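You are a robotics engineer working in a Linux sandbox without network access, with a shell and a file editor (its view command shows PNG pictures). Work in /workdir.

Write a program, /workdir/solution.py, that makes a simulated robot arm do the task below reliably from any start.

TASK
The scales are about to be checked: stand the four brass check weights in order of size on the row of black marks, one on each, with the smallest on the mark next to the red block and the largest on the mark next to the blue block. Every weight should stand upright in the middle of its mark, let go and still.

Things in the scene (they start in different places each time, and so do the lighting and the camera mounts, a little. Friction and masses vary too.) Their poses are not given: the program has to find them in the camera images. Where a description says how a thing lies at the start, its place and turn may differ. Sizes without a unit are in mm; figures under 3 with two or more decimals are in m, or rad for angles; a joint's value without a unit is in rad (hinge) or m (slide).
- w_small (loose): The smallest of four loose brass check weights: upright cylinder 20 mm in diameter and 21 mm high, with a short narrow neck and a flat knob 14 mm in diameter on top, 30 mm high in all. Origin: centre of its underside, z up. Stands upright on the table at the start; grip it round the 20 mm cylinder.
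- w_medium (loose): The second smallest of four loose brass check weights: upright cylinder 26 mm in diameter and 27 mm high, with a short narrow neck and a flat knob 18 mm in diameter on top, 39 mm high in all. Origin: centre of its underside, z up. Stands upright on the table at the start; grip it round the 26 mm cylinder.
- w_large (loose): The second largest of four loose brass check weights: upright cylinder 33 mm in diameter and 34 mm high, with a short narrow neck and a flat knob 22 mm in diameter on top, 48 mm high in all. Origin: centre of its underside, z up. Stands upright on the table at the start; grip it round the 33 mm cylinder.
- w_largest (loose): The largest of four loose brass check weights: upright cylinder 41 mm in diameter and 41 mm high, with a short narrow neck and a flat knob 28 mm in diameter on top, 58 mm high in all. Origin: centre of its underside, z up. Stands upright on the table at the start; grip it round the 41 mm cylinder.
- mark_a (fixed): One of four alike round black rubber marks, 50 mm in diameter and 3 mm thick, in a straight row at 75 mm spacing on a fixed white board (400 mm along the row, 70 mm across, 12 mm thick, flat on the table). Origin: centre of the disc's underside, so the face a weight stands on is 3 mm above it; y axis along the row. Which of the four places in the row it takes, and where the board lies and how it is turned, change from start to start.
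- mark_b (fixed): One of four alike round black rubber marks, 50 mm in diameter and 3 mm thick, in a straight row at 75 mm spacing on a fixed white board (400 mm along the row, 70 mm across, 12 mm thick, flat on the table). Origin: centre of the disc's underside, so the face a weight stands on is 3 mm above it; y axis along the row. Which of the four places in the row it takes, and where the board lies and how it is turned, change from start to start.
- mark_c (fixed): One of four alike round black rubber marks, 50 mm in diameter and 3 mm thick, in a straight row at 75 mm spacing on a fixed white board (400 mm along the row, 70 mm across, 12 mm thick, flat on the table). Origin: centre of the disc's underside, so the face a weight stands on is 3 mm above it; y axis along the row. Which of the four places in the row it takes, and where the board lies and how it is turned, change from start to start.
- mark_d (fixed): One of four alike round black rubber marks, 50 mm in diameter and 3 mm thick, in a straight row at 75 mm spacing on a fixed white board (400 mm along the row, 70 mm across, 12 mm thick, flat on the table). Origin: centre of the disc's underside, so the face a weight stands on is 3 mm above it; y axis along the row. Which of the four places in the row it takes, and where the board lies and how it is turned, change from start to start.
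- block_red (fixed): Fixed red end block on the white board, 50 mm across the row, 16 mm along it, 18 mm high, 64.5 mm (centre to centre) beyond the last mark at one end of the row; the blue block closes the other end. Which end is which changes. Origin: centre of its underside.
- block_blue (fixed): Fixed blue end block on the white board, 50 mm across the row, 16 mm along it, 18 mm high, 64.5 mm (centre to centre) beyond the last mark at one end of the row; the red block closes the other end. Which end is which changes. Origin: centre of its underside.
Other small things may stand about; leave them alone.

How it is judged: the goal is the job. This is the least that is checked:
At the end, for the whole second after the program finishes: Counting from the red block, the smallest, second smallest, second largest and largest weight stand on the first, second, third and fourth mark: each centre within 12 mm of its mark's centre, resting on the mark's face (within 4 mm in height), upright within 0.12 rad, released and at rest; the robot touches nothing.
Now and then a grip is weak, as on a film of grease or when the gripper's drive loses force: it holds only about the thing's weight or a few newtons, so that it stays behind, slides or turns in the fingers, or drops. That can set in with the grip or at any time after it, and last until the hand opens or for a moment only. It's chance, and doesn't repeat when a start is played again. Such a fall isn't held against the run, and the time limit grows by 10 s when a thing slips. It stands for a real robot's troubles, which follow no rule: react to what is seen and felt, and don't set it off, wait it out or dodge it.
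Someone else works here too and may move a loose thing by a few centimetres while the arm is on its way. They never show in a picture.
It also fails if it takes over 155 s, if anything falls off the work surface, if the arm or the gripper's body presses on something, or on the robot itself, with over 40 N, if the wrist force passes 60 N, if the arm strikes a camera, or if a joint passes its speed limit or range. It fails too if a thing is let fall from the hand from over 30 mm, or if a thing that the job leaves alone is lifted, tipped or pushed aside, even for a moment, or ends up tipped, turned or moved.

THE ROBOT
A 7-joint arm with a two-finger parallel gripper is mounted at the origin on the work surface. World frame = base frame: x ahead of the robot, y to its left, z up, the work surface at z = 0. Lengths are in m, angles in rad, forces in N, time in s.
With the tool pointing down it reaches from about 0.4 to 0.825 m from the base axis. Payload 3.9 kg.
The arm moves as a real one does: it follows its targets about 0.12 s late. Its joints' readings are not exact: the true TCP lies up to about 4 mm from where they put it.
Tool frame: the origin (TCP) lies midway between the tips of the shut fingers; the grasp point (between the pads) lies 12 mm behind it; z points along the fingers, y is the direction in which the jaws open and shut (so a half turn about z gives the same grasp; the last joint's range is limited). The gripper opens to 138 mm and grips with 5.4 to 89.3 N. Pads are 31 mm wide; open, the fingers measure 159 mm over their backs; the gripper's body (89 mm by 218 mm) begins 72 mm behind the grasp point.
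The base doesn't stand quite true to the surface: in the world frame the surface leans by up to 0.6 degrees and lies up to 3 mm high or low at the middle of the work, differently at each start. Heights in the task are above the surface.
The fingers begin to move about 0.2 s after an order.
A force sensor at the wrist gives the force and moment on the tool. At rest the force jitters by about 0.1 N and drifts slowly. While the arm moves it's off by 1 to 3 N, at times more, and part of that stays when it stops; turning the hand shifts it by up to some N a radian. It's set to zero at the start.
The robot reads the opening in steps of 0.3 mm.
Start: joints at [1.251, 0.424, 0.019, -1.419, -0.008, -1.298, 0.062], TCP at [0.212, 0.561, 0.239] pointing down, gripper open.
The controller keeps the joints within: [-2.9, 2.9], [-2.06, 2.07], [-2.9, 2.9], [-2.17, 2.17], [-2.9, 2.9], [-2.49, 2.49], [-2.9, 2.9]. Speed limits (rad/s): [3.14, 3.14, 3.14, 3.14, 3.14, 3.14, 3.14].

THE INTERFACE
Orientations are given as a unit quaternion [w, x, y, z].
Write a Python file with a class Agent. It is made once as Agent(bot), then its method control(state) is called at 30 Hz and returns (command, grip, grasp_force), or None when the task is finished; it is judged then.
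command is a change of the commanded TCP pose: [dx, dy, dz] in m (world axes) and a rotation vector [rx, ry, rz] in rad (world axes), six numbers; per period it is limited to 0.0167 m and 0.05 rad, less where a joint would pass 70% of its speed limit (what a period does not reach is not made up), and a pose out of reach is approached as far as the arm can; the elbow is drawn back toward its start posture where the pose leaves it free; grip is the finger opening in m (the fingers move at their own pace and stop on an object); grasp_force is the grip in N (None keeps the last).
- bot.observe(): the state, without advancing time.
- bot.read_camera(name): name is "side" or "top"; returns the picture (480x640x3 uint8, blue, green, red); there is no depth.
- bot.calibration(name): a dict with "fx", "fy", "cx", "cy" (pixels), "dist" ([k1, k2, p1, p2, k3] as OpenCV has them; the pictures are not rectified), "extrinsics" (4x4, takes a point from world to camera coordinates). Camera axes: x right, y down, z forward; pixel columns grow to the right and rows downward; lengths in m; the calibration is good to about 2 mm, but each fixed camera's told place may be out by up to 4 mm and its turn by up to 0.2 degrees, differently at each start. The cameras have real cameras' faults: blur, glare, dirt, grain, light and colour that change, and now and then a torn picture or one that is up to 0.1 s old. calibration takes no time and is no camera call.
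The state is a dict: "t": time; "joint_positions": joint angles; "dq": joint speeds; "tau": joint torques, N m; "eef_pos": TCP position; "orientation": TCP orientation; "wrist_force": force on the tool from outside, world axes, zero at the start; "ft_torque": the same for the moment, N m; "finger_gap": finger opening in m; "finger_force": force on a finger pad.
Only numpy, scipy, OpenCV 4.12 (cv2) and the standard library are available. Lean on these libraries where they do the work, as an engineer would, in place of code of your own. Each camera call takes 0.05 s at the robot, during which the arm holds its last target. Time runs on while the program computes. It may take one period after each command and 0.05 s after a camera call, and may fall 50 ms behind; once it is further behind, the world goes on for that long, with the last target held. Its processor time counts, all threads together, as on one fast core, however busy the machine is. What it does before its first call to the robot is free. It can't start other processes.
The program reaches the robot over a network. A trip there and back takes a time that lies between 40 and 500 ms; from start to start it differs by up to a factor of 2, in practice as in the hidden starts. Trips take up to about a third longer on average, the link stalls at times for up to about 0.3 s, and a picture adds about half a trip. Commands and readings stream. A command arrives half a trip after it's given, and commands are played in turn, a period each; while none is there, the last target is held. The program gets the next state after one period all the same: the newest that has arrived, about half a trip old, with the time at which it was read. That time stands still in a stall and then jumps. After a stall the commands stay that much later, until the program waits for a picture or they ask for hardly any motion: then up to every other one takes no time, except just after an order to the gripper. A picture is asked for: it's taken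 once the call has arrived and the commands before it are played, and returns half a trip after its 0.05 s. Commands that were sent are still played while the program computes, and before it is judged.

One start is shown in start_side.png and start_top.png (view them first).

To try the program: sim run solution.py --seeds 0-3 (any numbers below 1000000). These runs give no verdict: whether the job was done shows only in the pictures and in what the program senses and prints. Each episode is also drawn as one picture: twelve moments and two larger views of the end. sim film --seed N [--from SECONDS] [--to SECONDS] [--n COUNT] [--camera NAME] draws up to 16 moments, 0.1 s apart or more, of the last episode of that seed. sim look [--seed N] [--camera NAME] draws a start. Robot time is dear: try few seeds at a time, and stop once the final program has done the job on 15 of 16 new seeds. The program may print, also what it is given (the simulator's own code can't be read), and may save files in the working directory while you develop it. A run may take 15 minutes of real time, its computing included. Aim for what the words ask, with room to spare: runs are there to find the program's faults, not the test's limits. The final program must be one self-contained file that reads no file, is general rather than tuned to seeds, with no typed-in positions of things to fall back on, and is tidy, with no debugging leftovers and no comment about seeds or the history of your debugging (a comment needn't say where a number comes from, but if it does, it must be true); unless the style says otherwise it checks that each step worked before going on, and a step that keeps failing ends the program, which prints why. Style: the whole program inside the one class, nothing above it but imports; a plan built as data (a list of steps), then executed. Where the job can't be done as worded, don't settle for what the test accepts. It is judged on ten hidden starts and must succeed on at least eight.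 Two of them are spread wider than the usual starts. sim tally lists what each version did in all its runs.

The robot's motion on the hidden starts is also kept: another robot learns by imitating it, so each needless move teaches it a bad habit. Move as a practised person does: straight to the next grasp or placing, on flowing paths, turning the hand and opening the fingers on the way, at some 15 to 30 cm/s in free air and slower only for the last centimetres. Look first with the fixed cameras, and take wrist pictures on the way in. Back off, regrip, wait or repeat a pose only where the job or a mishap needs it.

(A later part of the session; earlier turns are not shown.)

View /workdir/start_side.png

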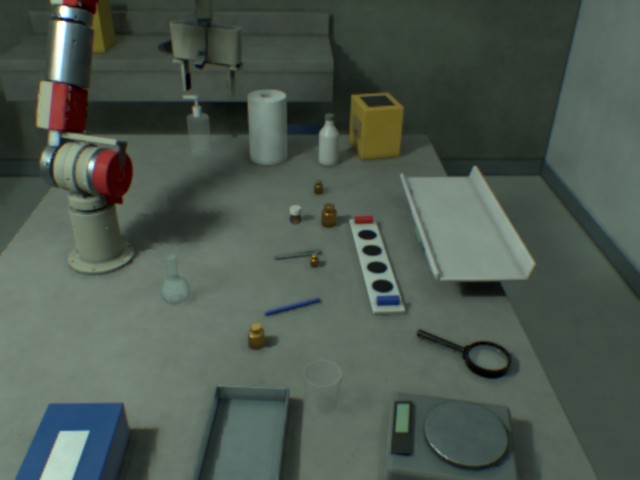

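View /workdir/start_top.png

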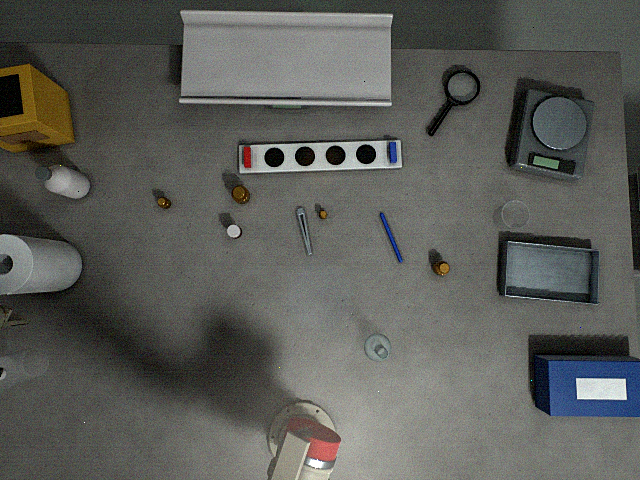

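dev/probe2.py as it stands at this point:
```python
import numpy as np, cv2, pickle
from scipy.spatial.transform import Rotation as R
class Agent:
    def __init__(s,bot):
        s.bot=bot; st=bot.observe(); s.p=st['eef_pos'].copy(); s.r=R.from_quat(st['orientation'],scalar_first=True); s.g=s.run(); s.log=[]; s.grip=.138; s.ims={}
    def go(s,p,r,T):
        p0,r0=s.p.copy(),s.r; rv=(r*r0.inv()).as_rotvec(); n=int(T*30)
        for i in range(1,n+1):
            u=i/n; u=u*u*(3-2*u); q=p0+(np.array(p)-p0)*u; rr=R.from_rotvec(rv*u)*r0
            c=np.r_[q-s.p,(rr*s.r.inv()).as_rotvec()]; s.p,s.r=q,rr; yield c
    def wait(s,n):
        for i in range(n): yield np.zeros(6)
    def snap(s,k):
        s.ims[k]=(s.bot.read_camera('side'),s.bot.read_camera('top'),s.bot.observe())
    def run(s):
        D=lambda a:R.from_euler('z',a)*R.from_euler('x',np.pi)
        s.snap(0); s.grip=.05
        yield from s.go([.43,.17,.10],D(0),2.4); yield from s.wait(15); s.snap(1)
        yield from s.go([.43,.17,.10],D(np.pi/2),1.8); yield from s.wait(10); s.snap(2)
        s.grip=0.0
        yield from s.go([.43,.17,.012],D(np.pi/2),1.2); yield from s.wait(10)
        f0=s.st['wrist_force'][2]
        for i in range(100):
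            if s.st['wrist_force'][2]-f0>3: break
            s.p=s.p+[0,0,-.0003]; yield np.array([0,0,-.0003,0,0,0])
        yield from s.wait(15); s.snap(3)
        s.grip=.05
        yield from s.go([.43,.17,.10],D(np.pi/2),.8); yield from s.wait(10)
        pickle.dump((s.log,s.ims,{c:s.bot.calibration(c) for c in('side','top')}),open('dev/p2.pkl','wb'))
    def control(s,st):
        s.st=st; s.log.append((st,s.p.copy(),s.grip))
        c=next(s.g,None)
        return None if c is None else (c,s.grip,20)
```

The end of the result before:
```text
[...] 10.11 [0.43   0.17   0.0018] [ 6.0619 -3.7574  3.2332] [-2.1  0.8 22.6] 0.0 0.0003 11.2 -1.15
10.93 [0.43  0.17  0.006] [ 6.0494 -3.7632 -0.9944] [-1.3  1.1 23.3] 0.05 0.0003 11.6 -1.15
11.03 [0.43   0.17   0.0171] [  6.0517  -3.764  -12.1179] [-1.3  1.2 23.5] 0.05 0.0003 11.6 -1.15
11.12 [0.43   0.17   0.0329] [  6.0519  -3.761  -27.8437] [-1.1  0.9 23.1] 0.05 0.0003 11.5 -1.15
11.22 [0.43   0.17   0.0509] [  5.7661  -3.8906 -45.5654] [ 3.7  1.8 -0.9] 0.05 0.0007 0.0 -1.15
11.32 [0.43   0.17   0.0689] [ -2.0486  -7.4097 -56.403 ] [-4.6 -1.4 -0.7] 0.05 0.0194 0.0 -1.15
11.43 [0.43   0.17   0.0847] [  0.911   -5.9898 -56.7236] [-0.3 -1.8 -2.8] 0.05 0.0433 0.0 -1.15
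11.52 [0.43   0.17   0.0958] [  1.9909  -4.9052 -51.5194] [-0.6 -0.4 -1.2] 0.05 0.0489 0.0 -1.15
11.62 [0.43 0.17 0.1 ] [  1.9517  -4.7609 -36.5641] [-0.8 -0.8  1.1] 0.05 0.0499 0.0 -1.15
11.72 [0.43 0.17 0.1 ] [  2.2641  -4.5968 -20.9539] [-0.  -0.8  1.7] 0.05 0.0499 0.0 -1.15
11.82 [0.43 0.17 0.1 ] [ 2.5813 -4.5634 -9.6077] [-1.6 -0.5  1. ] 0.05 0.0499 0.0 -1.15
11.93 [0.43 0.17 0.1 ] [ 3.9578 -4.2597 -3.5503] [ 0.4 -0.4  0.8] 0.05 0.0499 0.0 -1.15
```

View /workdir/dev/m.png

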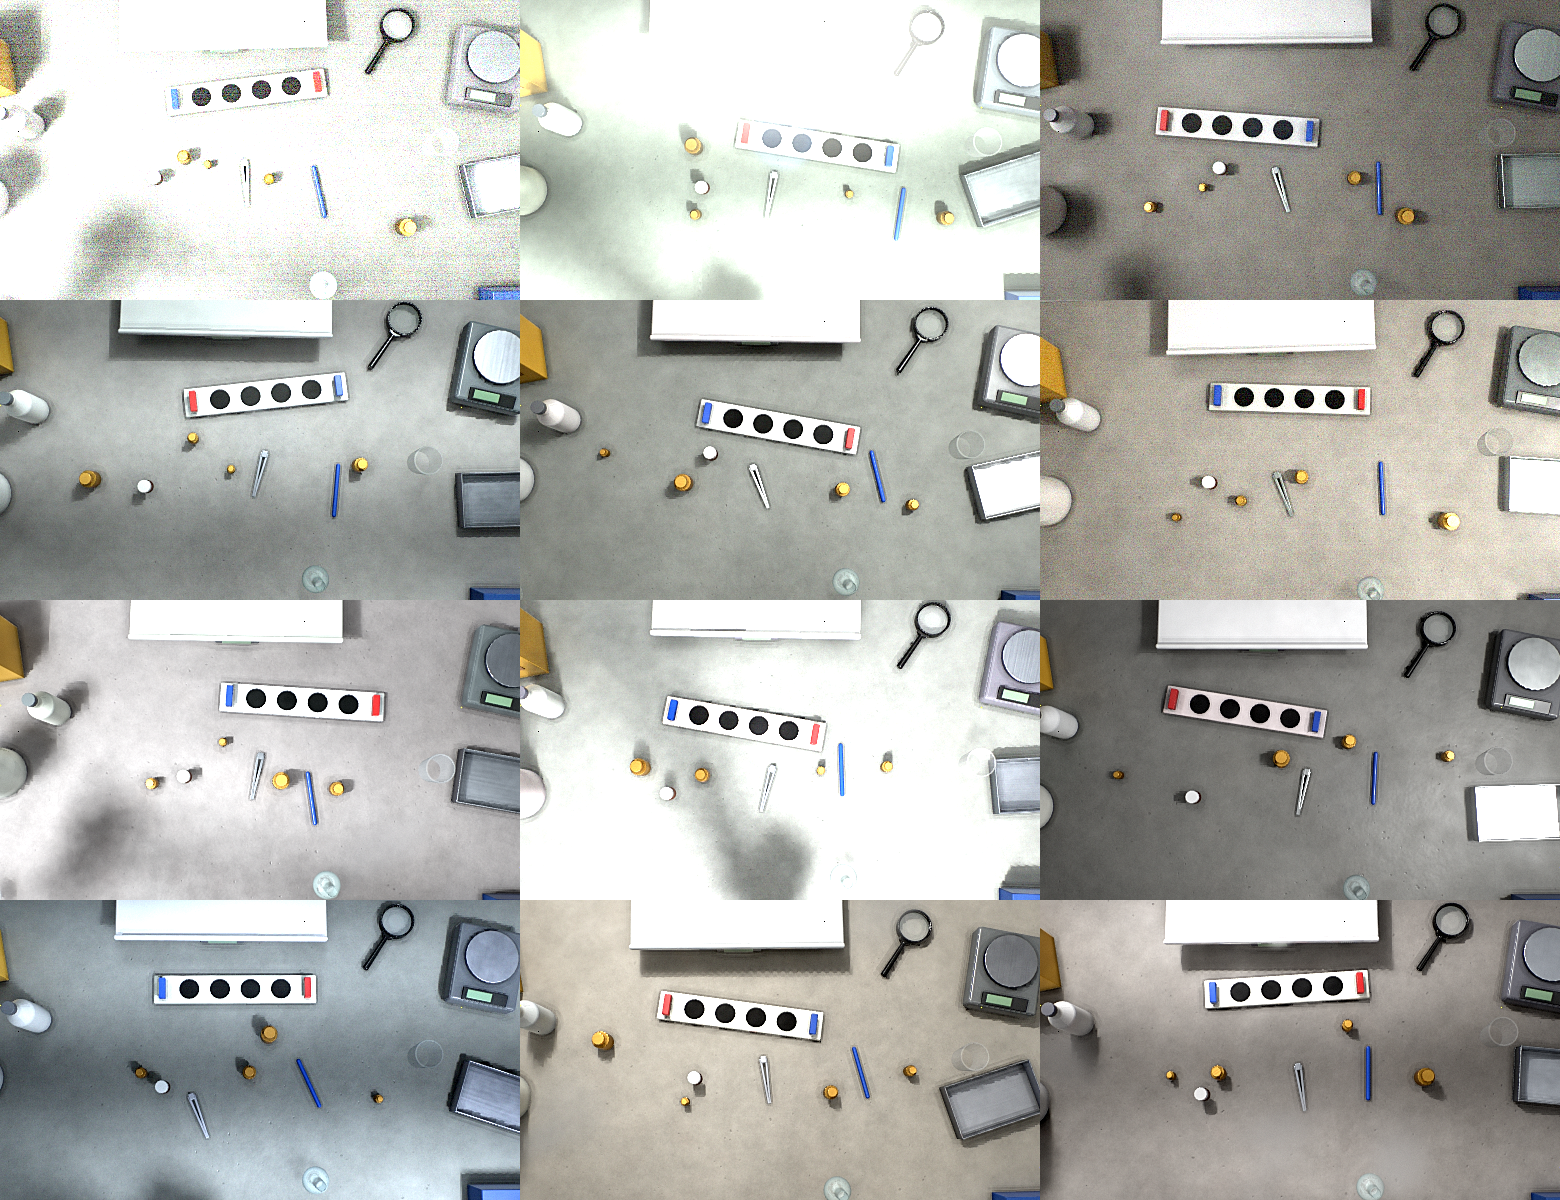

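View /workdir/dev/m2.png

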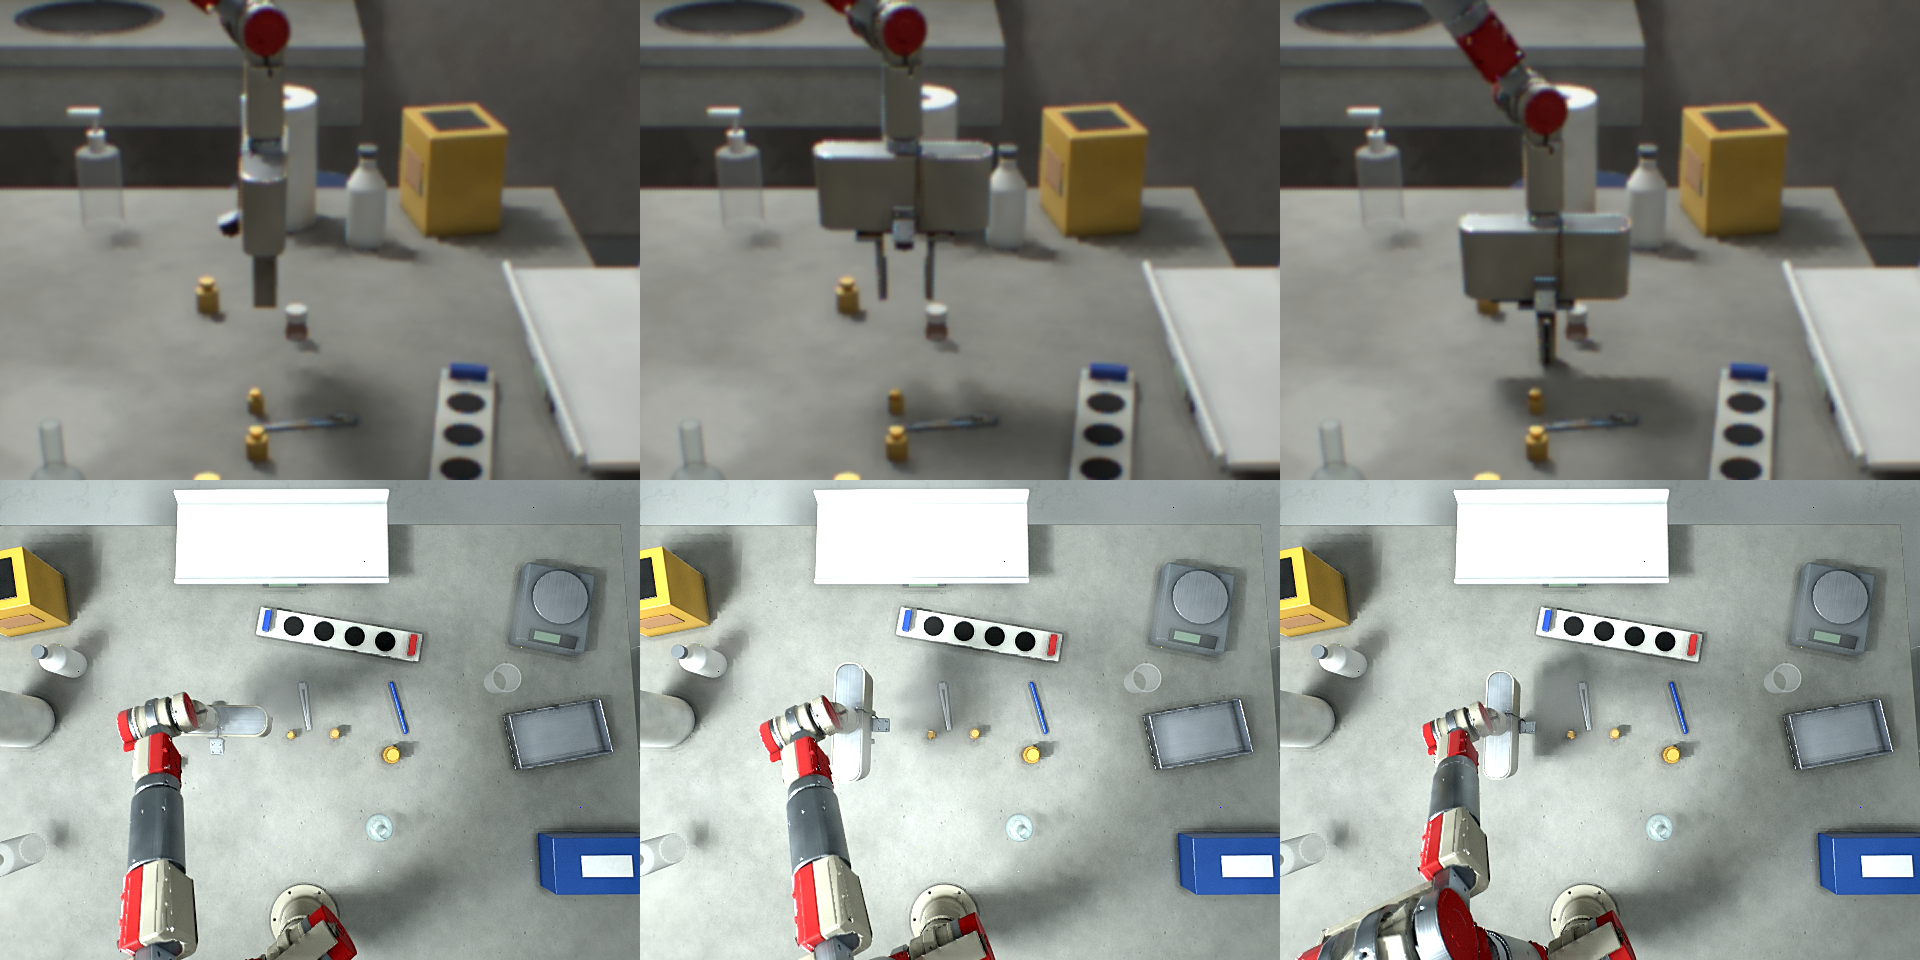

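```bash
cd /workdir; cat > solution.py <<'E'
from collections import Counter, deque
from itertools import combinations, permutations

import cv2
import numpy as np
from scipy.ndimage import map_coordinates, maximum_filter
from scipy.optimize import linear_sum_assignment
from scipy.spatial.transform import Rotation


class Agent:
    """Stands four brass weights on a row of marks, smallest at the red block.

    Weights are numbered 0 (smallest) to 3; weight k belongs on mark k. The plan
    is a list of (step, arguments...). A step yields motion commands and returns
    None if it worked, or else the reason why it did not.
    """

    NAMES = ("smallest", "second smallest", "second largest", "largest")
    DIAMETER = (0.020, 0.026, 0.033, 0.041)
    BODY_HEIGHT = (0.021, 0.027, 0.034, 0.041)
    KNOB = (0.014, 0.018, 0.022, 0.028)
    HEIGHT = (0.030, 0.039, 0.048, 0.058)
    TIP_HEIGHT = (0.009, 0.012, 0.015, 0.018)   # fingertips above the weight's underside
    GRIP_FORCE = (12.0, 12.0, 15.0, 20.0)       # firm, yet a weight slides before it jams

    MARK_RADIUS, MARK_PITCH, MARK_TOP = 0.025, 0.075, 0.015
    BOARD_HALF, BOARD_TOP = (0.200, 0.035), 0.012
    BLOCK_AT, BLOCK_TOP = 0.177, 0.030

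    DT = 1 / 30
    SPEED, ACCELERATION, TURN_SPEED = 0.28, 0.55, 1.1
    TRAVEL_HEIGHT = 0.100
    CREEP = 0.012
    JAW_MARGIN = 0.012
    CENTRED = 0.008                             # a weight further off its mark is set again
    TRIES = 4

    MAP_ORIGIN, MAP_CELL, MAP_SHAPE = np.array([0.15, -0.70]), 0.002, (400, 700)

    def __init__(self, bot):
        self.bot = bot
        self.cameras = {name: self.make_camera(bot.calibration(name)) for name in ("top", "side")}
        self.state = bot.observe()
        self.position, self.rotation = self.measured_pose()     # the commanded pose
        self.velocity = np.zeros(3)
        self.opening, self.force = self.state["finger_gap"], self.GRIP_FORCE[0]
        self.recent_force = deque(maxlen=12)
        self.marks = self.row = self.clutter = self.tall = None
        self.weights = {}
        self.bias = np.zeros(2)                 # arm coordinates minus camera coordinates
        self.hold = None
        self.plan = [("find_board",), ("schedule",)]
        self.commands = self.execute()

    def control(self, state):
        self.state = state
        self.recent_force.append(state["wrist_force"][2])
        command = next(self.commands, None)
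        return None if command is None else (command, self.opening, self.force)

    # ------------------------------------------------------------------ plan

    def execute(self):
        failures = Counter()
        while self.plan:
            step = self.plan.pop(0)
            trouble = yield from getattr(self, step[0])(*step[1:])
            if trouble:
                failures[step] += 1
                print(f"{self.state['t']:.1f} s, {step[0]}: {trouble}")
                if failures[step] >= self.TRIES:
                    print(f"Stopping: {step[0]} failed {self.TRIES} times ({trouble}).")
                    return
                self.plan = self.recovery(step)

    def recovery(self, step):
        """The plan that replaces the rest when a step has failed."""
        if step[0] in ("find_board", "survey"):
            return [step, ("schedule",)]
        if step[0] in ("grasp", "carry", "set_down"):
            return [("let_go", step[1]), ("sight", step[1]), ("schedule",)]
        return [("stand_aside",), ("survey",), ("schedule",)]

    def schedule(self):
        """Plan the transfers that are still needed, in the cheapest order."""
        todo = [k for k in range(4) if not self.is_home(k)]
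        hides = {(j, k): self.hidden_share(k, j) for j, k in permutations(todo, 2)}

        def cost(order):
            total, here = 0.0, self.position[:2]
            for i, k in enumerate(order):
                total += np.linalg.norm(self.weights[k]["xy"] - here)
                here = self.marks[k]
                for j in order[i + 1:]:
                    total += 2 * hides[j, k]
                    total += 10 * (np.linalg.norm(self.weights[j]["xy"] - here) < 0.06)
            return total

        self.plan = [(step, k) for k in min(permutations(todo), key=cost)
                     for step in ("approach", "sight", "grasp", "carry", "set_down", "release")]
        self.plan += [("withdraw",), ("inspect",)]
        yield from ()

    def is_home(self, k):
        weight = self.weights[k]
        return weight["heading"] is None and np.linalg.norm(weight["xy"] - self.marks[k]) < self.CENTRED

    # ----------------------------------------------------------------- steps

    def find_board(self):
        """First look: the marks, which end is red, the weights and the clutter."""
        yield from self.pause(2)
        views = {name: self.picture(name) for name in self.cameras}
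        for camera in self.cameras.values():
            camera["shift"] = np.zeros(3)
        rows = {name: self.find_row(name, view) for name, view in views.items()}
        if any(row is None for row in rows.values()):
            return "the row of marks is not in both pictures"
        (top, along), (side, _) = rows["top"], rows["side"]
        if np.linalg.norm(top - side) > 0.03:
            return "the cameras disagree about the board"
        centre = top + (side - top) * (0.5, 0.15)   # the side camera judges depth poorly
        self.cameras["top"]["shift"][:2] = top - centre
        self.cameras["side"]["shift"][:2] = side - centre
        ends = [np.r_[centre + sign * self.BLOCK_AT * along, self.BLOCK_TOP - 0.002] for sign in (-1, 1)]
        redness = np.zeros(2)
        for name, view in views.items():
            for i, pixel in enumerate(self.project(name, ends)):
                blue, _, red = cv2.getRectSubPix(view, (3, 3), tuple(pixel)).mean(axis=(0, 1))
                redness[i] += (red - blue) / (red + blue)
        if redness[0] * redness[1] >= 0:
            return "no red and blue block at the ends of the row"
        self.row = along * np.sign(redness[0])
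        self.marks = centre + np.outer(np.arange(4) - 1.5, self.row) * self.MARK_PITCH
        trouble = self.find_weights(views, upright=True)
        if not trouble:
            self.map_clutter(views)
        yield from self.pause(1)
        self.position, self.rotation = self.measured_pose()
        return trouble

    def survey(self):
        """With the arm out of the way, find all four weights afresh."""
        yield from self.settle()
        return self.find_weights({name: self.picture(name) for name in self.cameras}, upright=False)

    def approach(self, k):
        """Travel to above the weight, turning the hand and setting the fingers on the way."""
        self.opening = self.DIAMETER[k] + 2 * self.JAW_MARGIN
        yield from self.travel(self.above(k), self.grasp_rotation(k))

    def sight(self, k):
        """Check from the side that the weight is still where it was, and follow it if not."""
        for _ in range(self.TRIES):
            before = self.weights[k]["xy"]
            if not self.track(k, self.brass(self.picture("side"))):
                return f"the {self.NAMES[k]} weight is not to be seen standing there"
            if self.weights[k]["xy"] is before:
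                return None
            print(f"The {self.NAMES[k]} weight has moved by "
                  f"{1000 * np.linalg.norm(self.weights[k]['xy'] - before):.0f} mm.")
            yield from self.approach(k)
        return f"the {self.NAMES[k]} weight does not stay put"

    def grasp(self, k):
        weight = self.weights[k]
        floor = self.support(weight["xy"])
        target = np.r_[weight["xy"] + self.bias, floor + self.TIP_HEIGHT[k]]
        rest = np.median(self.recent_force)
        self.force = self.GRIP_FORCE[k]
        if (yield from self.move([(target, self.rotation, 0.0)], speed=0.15,
                                 stop=lambda: self.state["wrist_force"][2] - rest > 12)):
            self.velocity = np.zeros(3)
            return "the fingers ran into something"
        self.opening = 0.0
        yield from self.wait_for(self.fingers_stopped(k), 2.0)
        if abs(self.state["finger_gap"] - self.DIAMETER[k]) > 0.003:
            return f"the fingers closed to {1000 * self.state['finger_gap']:.0f} mm"
        position, rotation = self.measured_pose()
        self.hold = {"tip": position[2] - floor, "across": rotation.apply([1, 0, 0])[:2]}

    def carry(self, k):
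        """Lift, cross over and come down to just above the mark, in one arc."""
        target = np.r_[self.marks[k] + self.bias, self.MARK_TOP + self.hold["tip"] + 0.006]
        self.hold["rest"] = np.median(self.recent_force)
        if (yield from self.travel(target, self.jaws_along(self.row, target), stop=lambda: self.lost(k))):
            return f"the {self.NAMES[k]} weight slipped out of the fingers"

    def set_down(self, k):
        """Creep down until the mark carries the weight."""
        def touched():
            return self.state["wrist_force"][2] - self.hold["rest"] > 3.0

        lowest = self.MARK_TOP + self.hold["tip"] - 0.008
        while self.position[2] > lowest and not touched():
            if self.lost(k):
                return f"the {self.NAMES[k]} weight slipped out of the fingers"
            yield self.command(self.position - [0, 0, self.CREEP * self.DT], self.rotation)
        yield from self.wait_for(touched, 0.5)

    def release(self, k):
        self.opening = self.DIAMETER[k] + 2 * self.JAW_MARGIN
        if not (yield from self.wait_for(lambda: self.state["finger_gap"] > self.DIAMETER[k] + 0.002, 2.0)):
            return "the fingers do not open"
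        self.weights[k] = self.standing(self.marks[k])

    def let_go(self, k):
        """After a miss or a slip: stop, open and return to above where the weight stood."""
        yield from self.brake()
        self.opening = self.DIAMETER[k] + 2 * self.JAW_MARGIN
        yield from self.travel(self.above(k), self.grasp_rotation(k))

    def withdraw(self):
        """Draw back towards the base, out of the top camera's view of the board."""
        xy = self.position[:2]
        yield from self.travel(np.r_[xy * 0.45 / np.linalg.norm(xy), 0.14], self.rotation)

    def stand_aside(self):
        """Swing to the nearer side, out of both cameras' view of the work."""
        bearing = np.copysign(1.0, self.position[1])
        target = np.array([0.45 * np.cos(bearing), 0.45 * np.sin(bearing), 0.20])
        yield from self.travel(target, self.hand_down(bearing))

    def inspect(self):
        trouble = yield from self.survey()
        if trouble:
            return trouble
        wrong = [self.NAMES[k] for k in range(4) if not self.is_home(k)]
        if wrong:
            return "not upright in the middle of its mark: " + ", ".join(wrong)
        offsets = [1000 * np.linalg.norm(self.weights[k]["xy"] - self.marks[k]) for k in range(4)]
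        print("Done. Seen off centre, smallest first (mm):", ", ".join(f"{d:.1f}" for d in offsets))

    # ------------------------------------------------------------------ hand

    def fingers_stopped(self, k):
        gaps = deque(maxlen=3)

        def stopped():
            gaps.append(self.state["finger_gap"])
            gripping = self.state["finger_force"] > 0.5 * self.force and np.ptp(gaps) < 0.0005
            return gripping or gaps[-1] < self.DIAMETER[k] - 0.004
        return stopped

    def lost(self, k):
        return self.state["finger_gap"] < self.DIAMETER[k] - 0.004

    def above(self, k):
        return np.r_[self.weights[k]["xy"] + self.bias, self.TRAVEL_HEIGHT]

    @staticmethod
    def hand_down(yaw):
        return Rotation.from_euler("xz", [np.pi, yaw])

    def jaws_along(self, direction, place):
        """Hand down with the jaws along a direction and the last joint near mid-range."""
        bearing = np.arctan2(place[1], place[0])
        yaw = np.arctan2(direction[1], direction[0]) + np.pi / 2
        return self.hand_down(bearing + (yaw - bearing + np.pi / 2) % np.pi - np.pi / 2)

    def grasp_rotation(self, k):
        """The turn of the hand that keeps fingers and body clear, with the least turning."""
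        xy = self.weights[k]["xy"]
        clutter = self.clutter.copy()
        for j, other in self.weights.items():
            if j != k:
                cv2.circle(clutter, tuple(int(c) for c in self.cell(other["xy"])[::-1]),
                           int((self.DIAMETER[j] / 2 + 0.004) / self.MAP_CELL), 2.0, -1)
        clutter = cv2.GaussianBlur(clutter, (0, 0), 0.005 / self.MAP_CELL)
        reach = self.DIAMETER[k] / 2 + np.linspace(0.004, self.JAW_MARGIN + 0.014, 8)
        fingers = np.stack(np.meshgrid(np.linspace(-0.018, 0.018, 11), np.r_[-reach, reach]), -1).reshape(-1, 2)
        body = np.stack(np.meshgrid(np.linspace(-0.05, 0.05, 9), np.linspace(-0.125, 0.125, 21)), -1).reshape(-1, 2)
        bearing = np.arctan2(xy[1], xy[0])
        now, then = (np.arctan2(*r.apply([1, 0, 0])[1::-1])
                     for r in (self.rotation, self.jaws_along(self.row, self.marks[k])))

        def cost(yaw):
            turn = np.array([[np.cos(yaw), np.sin(yaw)], [-np.sin(yaw), np.cos(yaw)]])
            near = map_coordinates(clutter, self.cell(xy + fingers @ turn).T, order=1)
            over = map_coordinates(self.tall, self.cell(xy + body @ turn).T, order=1)
            return near.mean() + 0.3 * near.max() + over.mean() + 0.03 * abs(yaw - then) + 0.01 * abs(yaw - now)

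        return self.hand_down(min(bearing + np.radians(np.arange(-100, 101, 5)), key=cost))

    # ---------------------------------------------------------------- motion

    def measured_pose(self):
        return np.array(self.state["eef_pos"]), Rotation.from_quat(np.roll(self.state["orientation"], -1))

    def command(self, position, rotation):
        step = np.r_[position - self.position, (rotation * self.rotation.inv()).as_rotvec()]
        self.position, self.rotation, self.velocity = position, rotation, step[:3] / self.DT
        return step

    def pause(self, periods):
        for _ in range(periods):
            yield self.command(self.position, self.rotation)

    def wait_for(self, condition, timeout):
        for _ in range(round(timeout / self.DT)):
            if condition():
                return True
            yield from self.pause(1)
        return False

    def settle(self):
        yield from self.pause(2)

    def brake(self):
        for velocity in np.linspace(self.velocity, 0, 8)[1:]:
            yield self.command(self.position + velocity * self.DT, self.rotation)

    def move(self, legs, speed=SPEED, stop=None):
        """Run through legs (position, rotation, overlap), each starting `overlap` seconds
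        before the last one ends, which rounds the corners. True if `stop` cut it short."""
        start, start_rotation = self.position, self.rotation
        position, rotation, end, parts = start, start_rotation, 0.0, []
        for to, to_rotation, overlap in legs:
            shift, turn = to - position, (to_rotation * rotation.inv()).as_rotvec()
            length, angle = np.linalg.norm(shift), np.linalg.norm(turn)
            cruise = max(length / speed, angle / self.TURN_SPEED, self.DT)
            ramp = max(min(speed / self.ACCELERATION, np.sqrt(length / self.ACCELERATION)),
                       min(0.4, np.sqrt(angle / 3)), self.DT)
            begin = max(end - overlap, 0.0)
            parts.append((shift, turn, begin, max(cruise, ramp), ramp))
            position, rotation, end = to, to_rotation, max(end, begin + max(cruise, ramp) + ramp)
        for t in np.arange(self.DT, end + self.DT, self.DT):
            if stop and stop():
                return True
            position, rotation = start, start_rotation
            for shift, turn, begin, cruise, ramp in parts:
                share = (self.eased(t - begin, ramp) - self.eased(t - begin - cruise, ramp)) / cruise
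                position, rotation = position + share * shift, Rotation.from_rotvec(share * turn) * rotation
            yield self.command(position, rotation)
        return False

    @staticmethod
    def eased(t, ramp):
        """Distance after time t when the speed rises smoothly from 0 to 1 within `ramp`."""
        u = np.clip(t, 0, ramp)
        return (u - ramp / np.pi * np.sin(np.pi * u / ramp)) / 2 + max(t - ramp, 0)

    def travel(self, target, rotation, stop=None):
        """Rise clear of everything, cross over and come down to the target."""
        legs = []
        if self.position[2] < self.TRAVEL_HEIGHT - 0.002:
            legs.append((np.r_[self.position[:2], self.TRAVEL_HEIGHT], self.rotation, 0.0))
        legs.append((np.r_[target[:2], max(target[2], self.TRAVEL_HEIGHT)], rotation, 0.35))
        if target[2] < self.TRAVEL_HEIGHT:
            legs.append((target, rotation, 0.30))
        return (yield from self.move(legs, stop=stop))

    # --------------------------------------------------------------- cameras

    @staticmethod
    def make_camera(c):
        pose = np.asarray(c["extrinsics"], float)
        return {"matrix": np.array([[c["fx"], 0, c["cx"]], [0, c["fy"], c["cy"]], [0, 0, 1.0]]),
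                "dist": np.asarray(c["dist"], float), "turn": pose[:3, :3], "place": -pose[:3, :3].T @ pose[:3, 3],
                "shift": np.zeros(3)}

    def project(self, name, points):
        c = self.cameras[name]
        local = (np.reshape(points, (-1, 3)) + c["shift"] - c["place"]) @ c["turn"].T
        return cv2.projectPoints(local, np.zeros(3), np.zeros(3), c["matrix"], c["dist"])[0][:, 0]

    def locate(self, name, pixel, z):
        """Where the ray through a pixel is at height z."""
        c = self.cameras[name]
        ray = c["turn"].T @ np.r_[cv2.undistortPoints(np.float64([[pixel]]), c["matrix"], c["dist"]).ravel(), 1]
        return (c["place"] + ray * (z - c["place"][2]) / ray[2] - c["shift"])[:2]

    def picture(self, name):
        """A picture in units of the table's own colour, which cancels the light."""
        image = cv2.GaussianBlur(self.bot.read_camera(name).astype(np.float32), (0, 0), 0.7) + 4
        table = self.project(name, np.mgrid[0.3:0.7:15j, -0.45:0.45:25j, 0:0:1j].reshape(3, -1).T)
        u, v = np.clip(table, 0, (image.shape[1] - 1, image.shape[0] - 1)).astype(int).T
        return image / np.median(image[v, u], axis=0)

    def cell(self, xy):
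        return (xy - self.MAP_ORIGIN) / self.MAP_CELL

    def plan_view(self, name, image, z):
        """The image laid out on the map's grid (rows x, columns y) at height z."""
        rows, columns = (n // 20 for n in self.MAP_SHAPE)
        cells = np.mgrid[-1:rows + 1, -1:columns + 1].reshape(2, -1).T * 20 + 9.5
        points = np.c_[self.MAP_ORIGIN + cells * self.MAP_CELL, np.full(len(cells), z)]
        pixels = self.project(name, points).reshape(rows + 2, columns + 2, 2).astype(np.float32)
        pixels = cv2.resize(pixels, None, fx=20, fy=20)[20:-20, 20:-20]
        return cv2.remap(image, pixels, None, cv2.INTER_LINEAR, borderMode=cv2.BORDER_REPLICATE)

    @staticmethod
    def summit(score, peak):
        """A peak's (row, column), refined between the cells."""
        r, c = np.clip(peak, 1, np.array(score.shape) - 2)
        lines = (score[r - 1:r + 2, c], score[r, c - 1:c + 2])
        return np.array([r, c]) + [np.clip((b - a) / max(2 * (2 * m - a - b), 1e-9), -1, 1) for a, m, b in lines]

    # ------------------------------------------------------------ perception

    def find_row(self, name, view):
        """Centre and direction of the four marks, or None."""
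        half = round(0.033 / self.MAP_CELL)
        radius = np.hypot(*np.mgrid[-half:half + 1, -half:half + 1]) * self.MAP_CELL
        disc = np.clip((radius - self.MARK_RADIUS) / 0.004 + 0.5, 0, 1).astype(np.float32)
        grey = self.plan_view(name, view.mean(axis=2), self.MARK_TOP)
        score = np.pad(cv2.matchTemplate(grey, disc, cv2.TM_CCOEFF_NORMED), half)
        peaks = np.argwhere((score == maximum_filter(score, 15)) & (score > 0.6))
        peaks = sorted(peaks, key=lambda p: -score[tuple(p)])[:12]
        spots = [self.MAP_ORIGIN + self.summit(score, p) * self.MAP_CELL for p in peaks]
        steps = (np.arange(4) - 1.5) * self.MARK_PITCH
        for four in combinations(spots, 4):
            four = np.array(sorted(four, key=lambda p: p[1]))
            centre, along = four.mean(axis=0), steps @ four
            along /= np.linalg.norm(along)
            if np.abs(centre + np.outer(steps, along) - four).max() < 0.005:
                return centre, along
        return None

    @staticmethod
    def brass(view):
        """How much each pixel looks like brass, from 0 to 1."""
        blue, green, red = cv2.split(view)
        yellow = (np.minimum(red, green) - blue) / (np.maximum(red, green) + 0.2)
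        return np.clip((yellow - 0.10) / 0.20, 0, 1)

    def support(self, xy):
        """Height of what lies under a place: a mark, the board or the table."""
        if np.linalg.norm(self.marks - xy, axis=1).min() < self.MARK_RADIUS + 0.003:
            return self.MARK_TOP
        return self.BOARD_TOP if self.on_board(xy) else 0.0

    def on_board(self, xy, margin=0.0):
        local = (xy - self.marks.mean(axis=0)) @ np.array([self.row, [-self.row[1], self.row[0]]]).T
        return np.all(np.abs(local) < np.add(self.BOARD_HALF, margin), axis=-1)

    @staticmethod
    def standing(xy):
        """A weight's record. `heading` is where its knob points if it lies on its side;
        `side` is how far off the side camera sees it."""
        return {"xy": xy, "heading": None, "side": np.zeros(2)}

    def silhouette(self, name, k, xy, heading=None):
        """Soft outline of a weight: (patch, its top left pixel, the 3D centre of the body)."""
        radius, body = self.DIAMETER[k] / 2, self.BODY_HEIGHT[k]
        centre = np.r_[xy, self.support(xy) + (body / 2 if heading is None else radius)]
        turn = Rotation.identity() if heading is None else Rotation.from_euler("yz", [np.pi / 2, heading])
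        neck = (body + self.HEIGHT[k]) / 2
        angles = np.linspace(0, 2 * np.pi, 16, endpoint=False)
        rings = [np.c_[r * np.cos(angles), r * np.sin(angles), np.full(16, z - body / 2)] for r, z in (
            (radius, 0), (radius, body), (radius / 2, body), (radius / 2, neck),
            (self.KNOB[k] / 2, neck), (self.KNOB[k] / 2, self.HEIGHT[k]))]
        pixels = self.project(name, centre + turn.apply(np.vstack(rings)))
        corner = np.floor(pixels.min(axis=0)).astype(int) - 4
        width, height = np.ceil(pixels.max(axis=0)).astype(int) + 5 - corner
        fine = np.zeros((4 * height, 4 * width), np.float32)
        for part in np.round((pixels - corner) * 4 + 1.5).astype(np.int32).reshape(3, -1, 2):
            cv2.fillConvexPoly(fine, cv2.convexHull(part), 1.0)
        patch = cv2.resize(fine, (width, height), interpolation=cv2.INTER_AREA)
        return cv2.GaussianBlur(patch, (0, 0), 0.8), corner, centre

    def outlines(self, name, which):
        """A picture-sized mask of some of the weights, where they are believed to be."""
        mask = np.zeros((480, 640), np.float32)
        for k in which:
            weight = self.weights[k]
            xy = weight["xy"] + (weight["side"] if name == "side" else 0)
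            patch, (u, v), _ = self.silhouette(name, k, xy, weight["heading"])
            mask = np.maximum(mask, cv2.warpAffine(patch, np.float32([[1, 0, u], [0, 1, v]]), (640, 480)))
        return mask

    def hidden_share(self, k, by):
        """How much of weight k overlaps another in the side picture."""
        if self.weights[by]["xy"][1] > self.weights[k]["xy"][1]:
            return 0.0
        own = self.outlines("side", [k])
        return (own * self.outlines("side", [by])).sum() / max(own.sum(), 1.0)

    def match(self, name, brass, k, xy, search, heading=None, ignore=None):
        """Slide a weight's outline up to `search` pixels over the brass: (place, overlap 0 to 1)."""
        patch, corner, centre = self.silhouette(name, k, xy, heading)
        size = np.array(patch.shape[::-1]) + 2 * search
        window = (tuple(size), tuple(corner - search + (size - 1) / 2))
        seen = cv2.getRectSubPix(brass, *window)
        valid = np.ones_like(seen) if ignore is None else 1 - cv2.getRectSubPix(ignore, *window)
        around = cv2.dilate(np.float32(patch > 0.3), np.ones((5, 5)))
        both, model, found = (cv2.matchTemplate(a, b, cv2.TM_CCORR) for a, b in (
            (valid * seen, patch), (valid, patch ** 2), (valid * seen ** 2, around)))
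        score = 2 * both / (model + found + 0.05 * (patch ** 2).sum())
        peak = np.unravel_index(score.argmax(), score.shape)
        pixel = self.project(name, centre)[0] + self.summit(score, peak)[::-1] - search
        return self.locate(name, pixel, centre[2]), float(score[peak])

    def others_mask(self, k):
        return cv2.dilate(np.float32(self.outlines("side", set(self.weights) - {k}) > 0.3), np.ones((3, 3)))

    def find_weights(self, views, upright):
        """Match the four sizes to the brass blobs seen from above; returns what is wrong, if anything."""
        top, side = self.brass(views["top"]), self.brass(views["side"])
        mask = cv2.morphologyEx(np.uint8(cv2.GaussianBlur(top, (0, 0), 1) > 0.4), cv2.MORPH_CLOSE, np.ones((3, 3)))
        _, _, stats, centres = cv2.connectedComponentsWithStats(mask)
        spots = [self.locate("top", centre, 0.025) for centre, area in zip(centres, stats[:, cv2.CC_STAT_AREA])
                 if 15 < area < 900]
        spots = [xy for xy in spots if xy[0] > 0.2 and 0.3 < np.linalg.norm(xy) < 0.85]
        if len(spots) < 4:
            return f"only {len(spots)} weights are in the top picture"

        def fit(k, spot, heading=None):
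            xy, above = self.match("top", top, k, spot, 6, heading)
            return 0.7 * above + 0.3 * self.match("side", side, k, xy, 3, heading)[1], xy, heading

        fits = [[fit(k, spot) for spot in spots] for k in range(4)]
        chosen = linear_sum_assignment([[f[0] for f in row] for row in fits], maximize=True)[1]
        self.weights = {}
        for k, i in enumerate(chosen):
            score, xy, heading = fits[k][i]
            if score < 0.5:
                return f"nothing looks like the {self.NAMES[k]} weight"
            self.weights[k] = {**self.standing(xy), "heading": heading}
        for k, weight in self.weights.items():
            seen, score = self.match("side", side, k, weight["xy"], 3, weight["heading"], self.others_mask(k))
            if score > 0.7:
                weight["side"] = seen - weight["xy"]

    def track(self, k, brass):
        """Update a standing weight's place from the side picture; False if it is not found."""
        weight, ignore = self.weights[k], self.others_mask(k)
        expected = weight["xy"] + weight["side"]
        here, stay = self.match("side", brass, k, expected, 2, ignore=ignore)
        there, leave = self.match("side", brass, k, expected, 32, ignore=ignore)
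        seen, score = (there, leave) if leave > stay + 0.05 else (here, stay)
        if score < 0.6:
            return False
        if np.linalg.norm((seen - expected) / (0.003, 0.005)) > 1:
            weight["xy"] = seen - weight["side"]
        return True

    def map_clutter(self, views):
        """Map what stands out from the table, apart from the weights, and what of it may be tall."""
        maps = {}
        for name, view in views.items():
            small = np.uint8(np.clip(cv2.resize(view, None, fx=0.25, fy=0.25, interpolation=cv2.INTER_AREA) * 80, 1, 255))
            ratio = np.log(view * 80 / cv2.resize(np.float32(cv2.medianBlur(small, 15)), view.shape[1::-1]))
            ratio = cv2.GaussianBlur(ratio, (0, 0), 0.7)
            blue, green, red = cv2.split(ratio)
            light = (blue + green + red) / 3
            odd = np.maximum(np.maximum(light, -0.3 * light), 0.7 * np.abs(red - blue))   # dark may be mere shadow
            own = cv2.dilate(np.float32(self.outlines(name, range(4)) > 0.2), np.ones((5, 5)))
            maps[name] = self.plan_view(name, np.clip((odd - 0.07) / 0.12, 0, 1) * (1 - own), 0.008)
        grid = self.MAP_ORIGIN + np.moveaxis(np.indices(self.MAP_SHAPE), 0, -1) * self.MAP_CELL
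        self.clutter = np.maximum(0.7 * maps["top"] + 0.3 * maps["side"], np.float32(self.on_board(grid)))
        bulky = np.float32(maps["top"] > 0.5) * ~self.on_board(grid, 0.015)
        self.tall = cv2.morphologyEx(bulky, cv2.MORPH_OPEN, cv2.getStructuringElement(cv2.MORPH_ELLIPSE, (21, 21)))
E
cat > dev/tail.py <<'E'

import pickle as _pk, time as _tm, os as _os
_Base=Agent
class _Bot:
    def __init__(s,b,o): s.b=b; s.o=o
    def observe(s): return s.b.observe()
    def calibration(s,n): return s.b.calibration(n)
    def read_camera(s,n):
        im=s.b.read_camera(n); s.o.ims.append((n,s.o.state['t'],s.o.cur,im)); return im
class Agent(_Base):
    def __init__(s,bot):
        s.ims=[]; s.log=[]; s.cur=None; s.cal={c:bot.calibration(c) for c in('top','side')}; s.ev=[]
        np.set_printoptions(precision=4,suppress=True,linewidth=200)
        for n in [n for n in STEPS if hasattr(_Base,n)]:
            def w(*a,n=n):
                s.cur=(n,)+a; s.ev.append((s.state['t'],s.cur,{k:dict(v) for k,v in s.weights.items()}))
                return (yield from getattr(super(Agent,s),n)(*a))
            setattr(s,n,w)
        super().__init__(_Bot(bot,s))
    def control(s,st):
        t=_tm.process_time()
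        try: r=super().control(st)
        except Exception:
            import traceback; print(traceback.format_exc()); r=None
        s.log.append((st,s.position.copy(),s.opening,s.cur,_tm.process_time()-t,s.rotation.as_quat()))
        if r is None or len(s.log)%600==0:
            key='%05d'%(abs(s.cal['top']['extrinsics'][0][3])*1e7%1e5)
            _pk.dump(dict(ims=s.ims,log=s.log,cal=s.cal,ev=s.ev,marks=s.marks,weights=s.weights),open(f'/workdir/dev/runs/{key}.pkl','wb'))
            if r is None: print('key',key,'err',[((s.weights[k]['xy']-s.marks[k])*1000).round(1).tolist() for k in s.weights],'bias',s.bias*1000)
        return r
STEPS='find_board survey approach sight grasp carry set_down release let_go withdraw stand_aside inspect pick_up_lying gauge'.split()
E
mkdir -p dev/runs
cat > dev/off.py <<'E'
import sys,pickle,numpy as np,cv2,time
sys.path.insert(0,'/workdir')
from solution import Agent
np.set_printoptions(precision=4,suppress=True,linewidth=200)
class Bot:
    def __init__(s,cal,ims,st): s.cal,s.ims,s.st=cal,ims,st
    def calibration(s,n): return s.cal[n]
    def observe(s): return s.st
    def read_camera(s,n): return s.ims[n]
def run(g):
    try:
        while True: next(g)
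    except StopIteration as e: return e.value
def load(key):
    D=pickle.load(open(f'/workdir/dev/runs/{key}.pkl','rb'))
    b=Bot(D['cal'],{n:im for n,t,c,im in D['ims'][:2]},D['log'][0][0]); a=Agent(b); r=run(a.find_board()); return D,b,a,r
if __name__=='__main__':
    L,I,C=pickle.load(open('dev/p2.pkl','rb'))
    b=Bot(C,dict(side=I[0][0],top=I[0][1]),L[0][0]); a=Agent(b); t=time.time(); print(run(a.find_board()),time.time()-t)
    print(a.marks,a.weights,[c['shift'] for c in a.cameras.values()]); t=time.time();run(a.schedule()); print(a.plan,time.time()-t)
    for k in range(4): t=time.time(); print(a.grasp_rotation(k).as_euler('xyz',degrees=True),time.time()-t)
    b.ims['side']=I[1][0]; br=a.brass(a.picture('side'))
    for k in range(4): t=time.time();print(a.match('side',br,k,a.weights[k]['xy']+a.weights[k]['side'],2),a.track(k,br),time.time()-t)
    cv2.imwrite('dev/m.png',np.vstack([np.hstack([a.clutter[::-1,::-1]*255,a.tall[::-1,::-1]*255]),cv2.resize(np.hstack([br,a.brass(a.picture('top'))]),(1400,525))*255]))
E
python3 dev/off.py
```

View /workdir/dev/m.png

```text
None 0.6970884799957275
[[ 0.6459 -0.195 ]
 [ 0.6591 -0.1212]
 [ 0.6724 -0.0474]
 [ 0.6856  0.0264]] {0: {'xy': array([0.4214, 0.0334]), 'heading': None, 'side': array([0.0003, 0.0082])}, 1: {'xy': array([ 0.4239, -0.0716]), 'heading': None, 'side': array([0.0007, 0.0084])}, 2: {'xy': array([0.3491, 0.3195]), 'heading': None, 'side': array([-0.0006,  0.009 ])}, 3: {'xy': array([ 0.3736, -0.2027]), 'heading': None, 'side': array([0.0003, 0.0081])}} [array([0.0021, 0.0001, 0.    ]), array([-0.0021, -0.0006,  0.    ])]
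[('approach', 2), ('sight', 2), ('grasp', 2), ('carry', 2), ('set_down', 2), ('release', 2), ('approach', 1), ('sight', 1), ('grasp', 1), ('carry', 1), ('set_down', 1), ('release', 1), ('approach', 0), ('sight', 0), ('grasp', 0), ('carry', 0), ('set_down', 0), ('release', 0), ('approach', 3), ('sight', 3), ('grasp', 3), ('carry', 3), ('set_down', 3), ('release', 3), ('withdraw',), ('inspect',)] 0.03388381004333496
[180.       0.     -15.4697] 0.006455421447753906
[180.       0.     -64.5825] 0.0065495967864990234
[180.       0.     -42.5377] 0.006417989730834961
[180.       0.     -58.4787] 0.006293058395385742
(array([0.422 , 0.0415]), 0.8289462924003601) True 0.019669055938720703
(array([ 0.4249, -0.0631]), 0.9069600701332092) True 0.01845407485961914
(array([0.3482, 0.3303]), 0.7956140637397766) True 0.020316123962402344
(array([ 0.374 , -0.1948]), 0.9109711647033691) True 0.022708892822265625
[ WARN:0@2.103] global loadsave.cpp:1063 imwrite_ Unsupported depth image for selected encoder is fallbacked to CV_8U.
```

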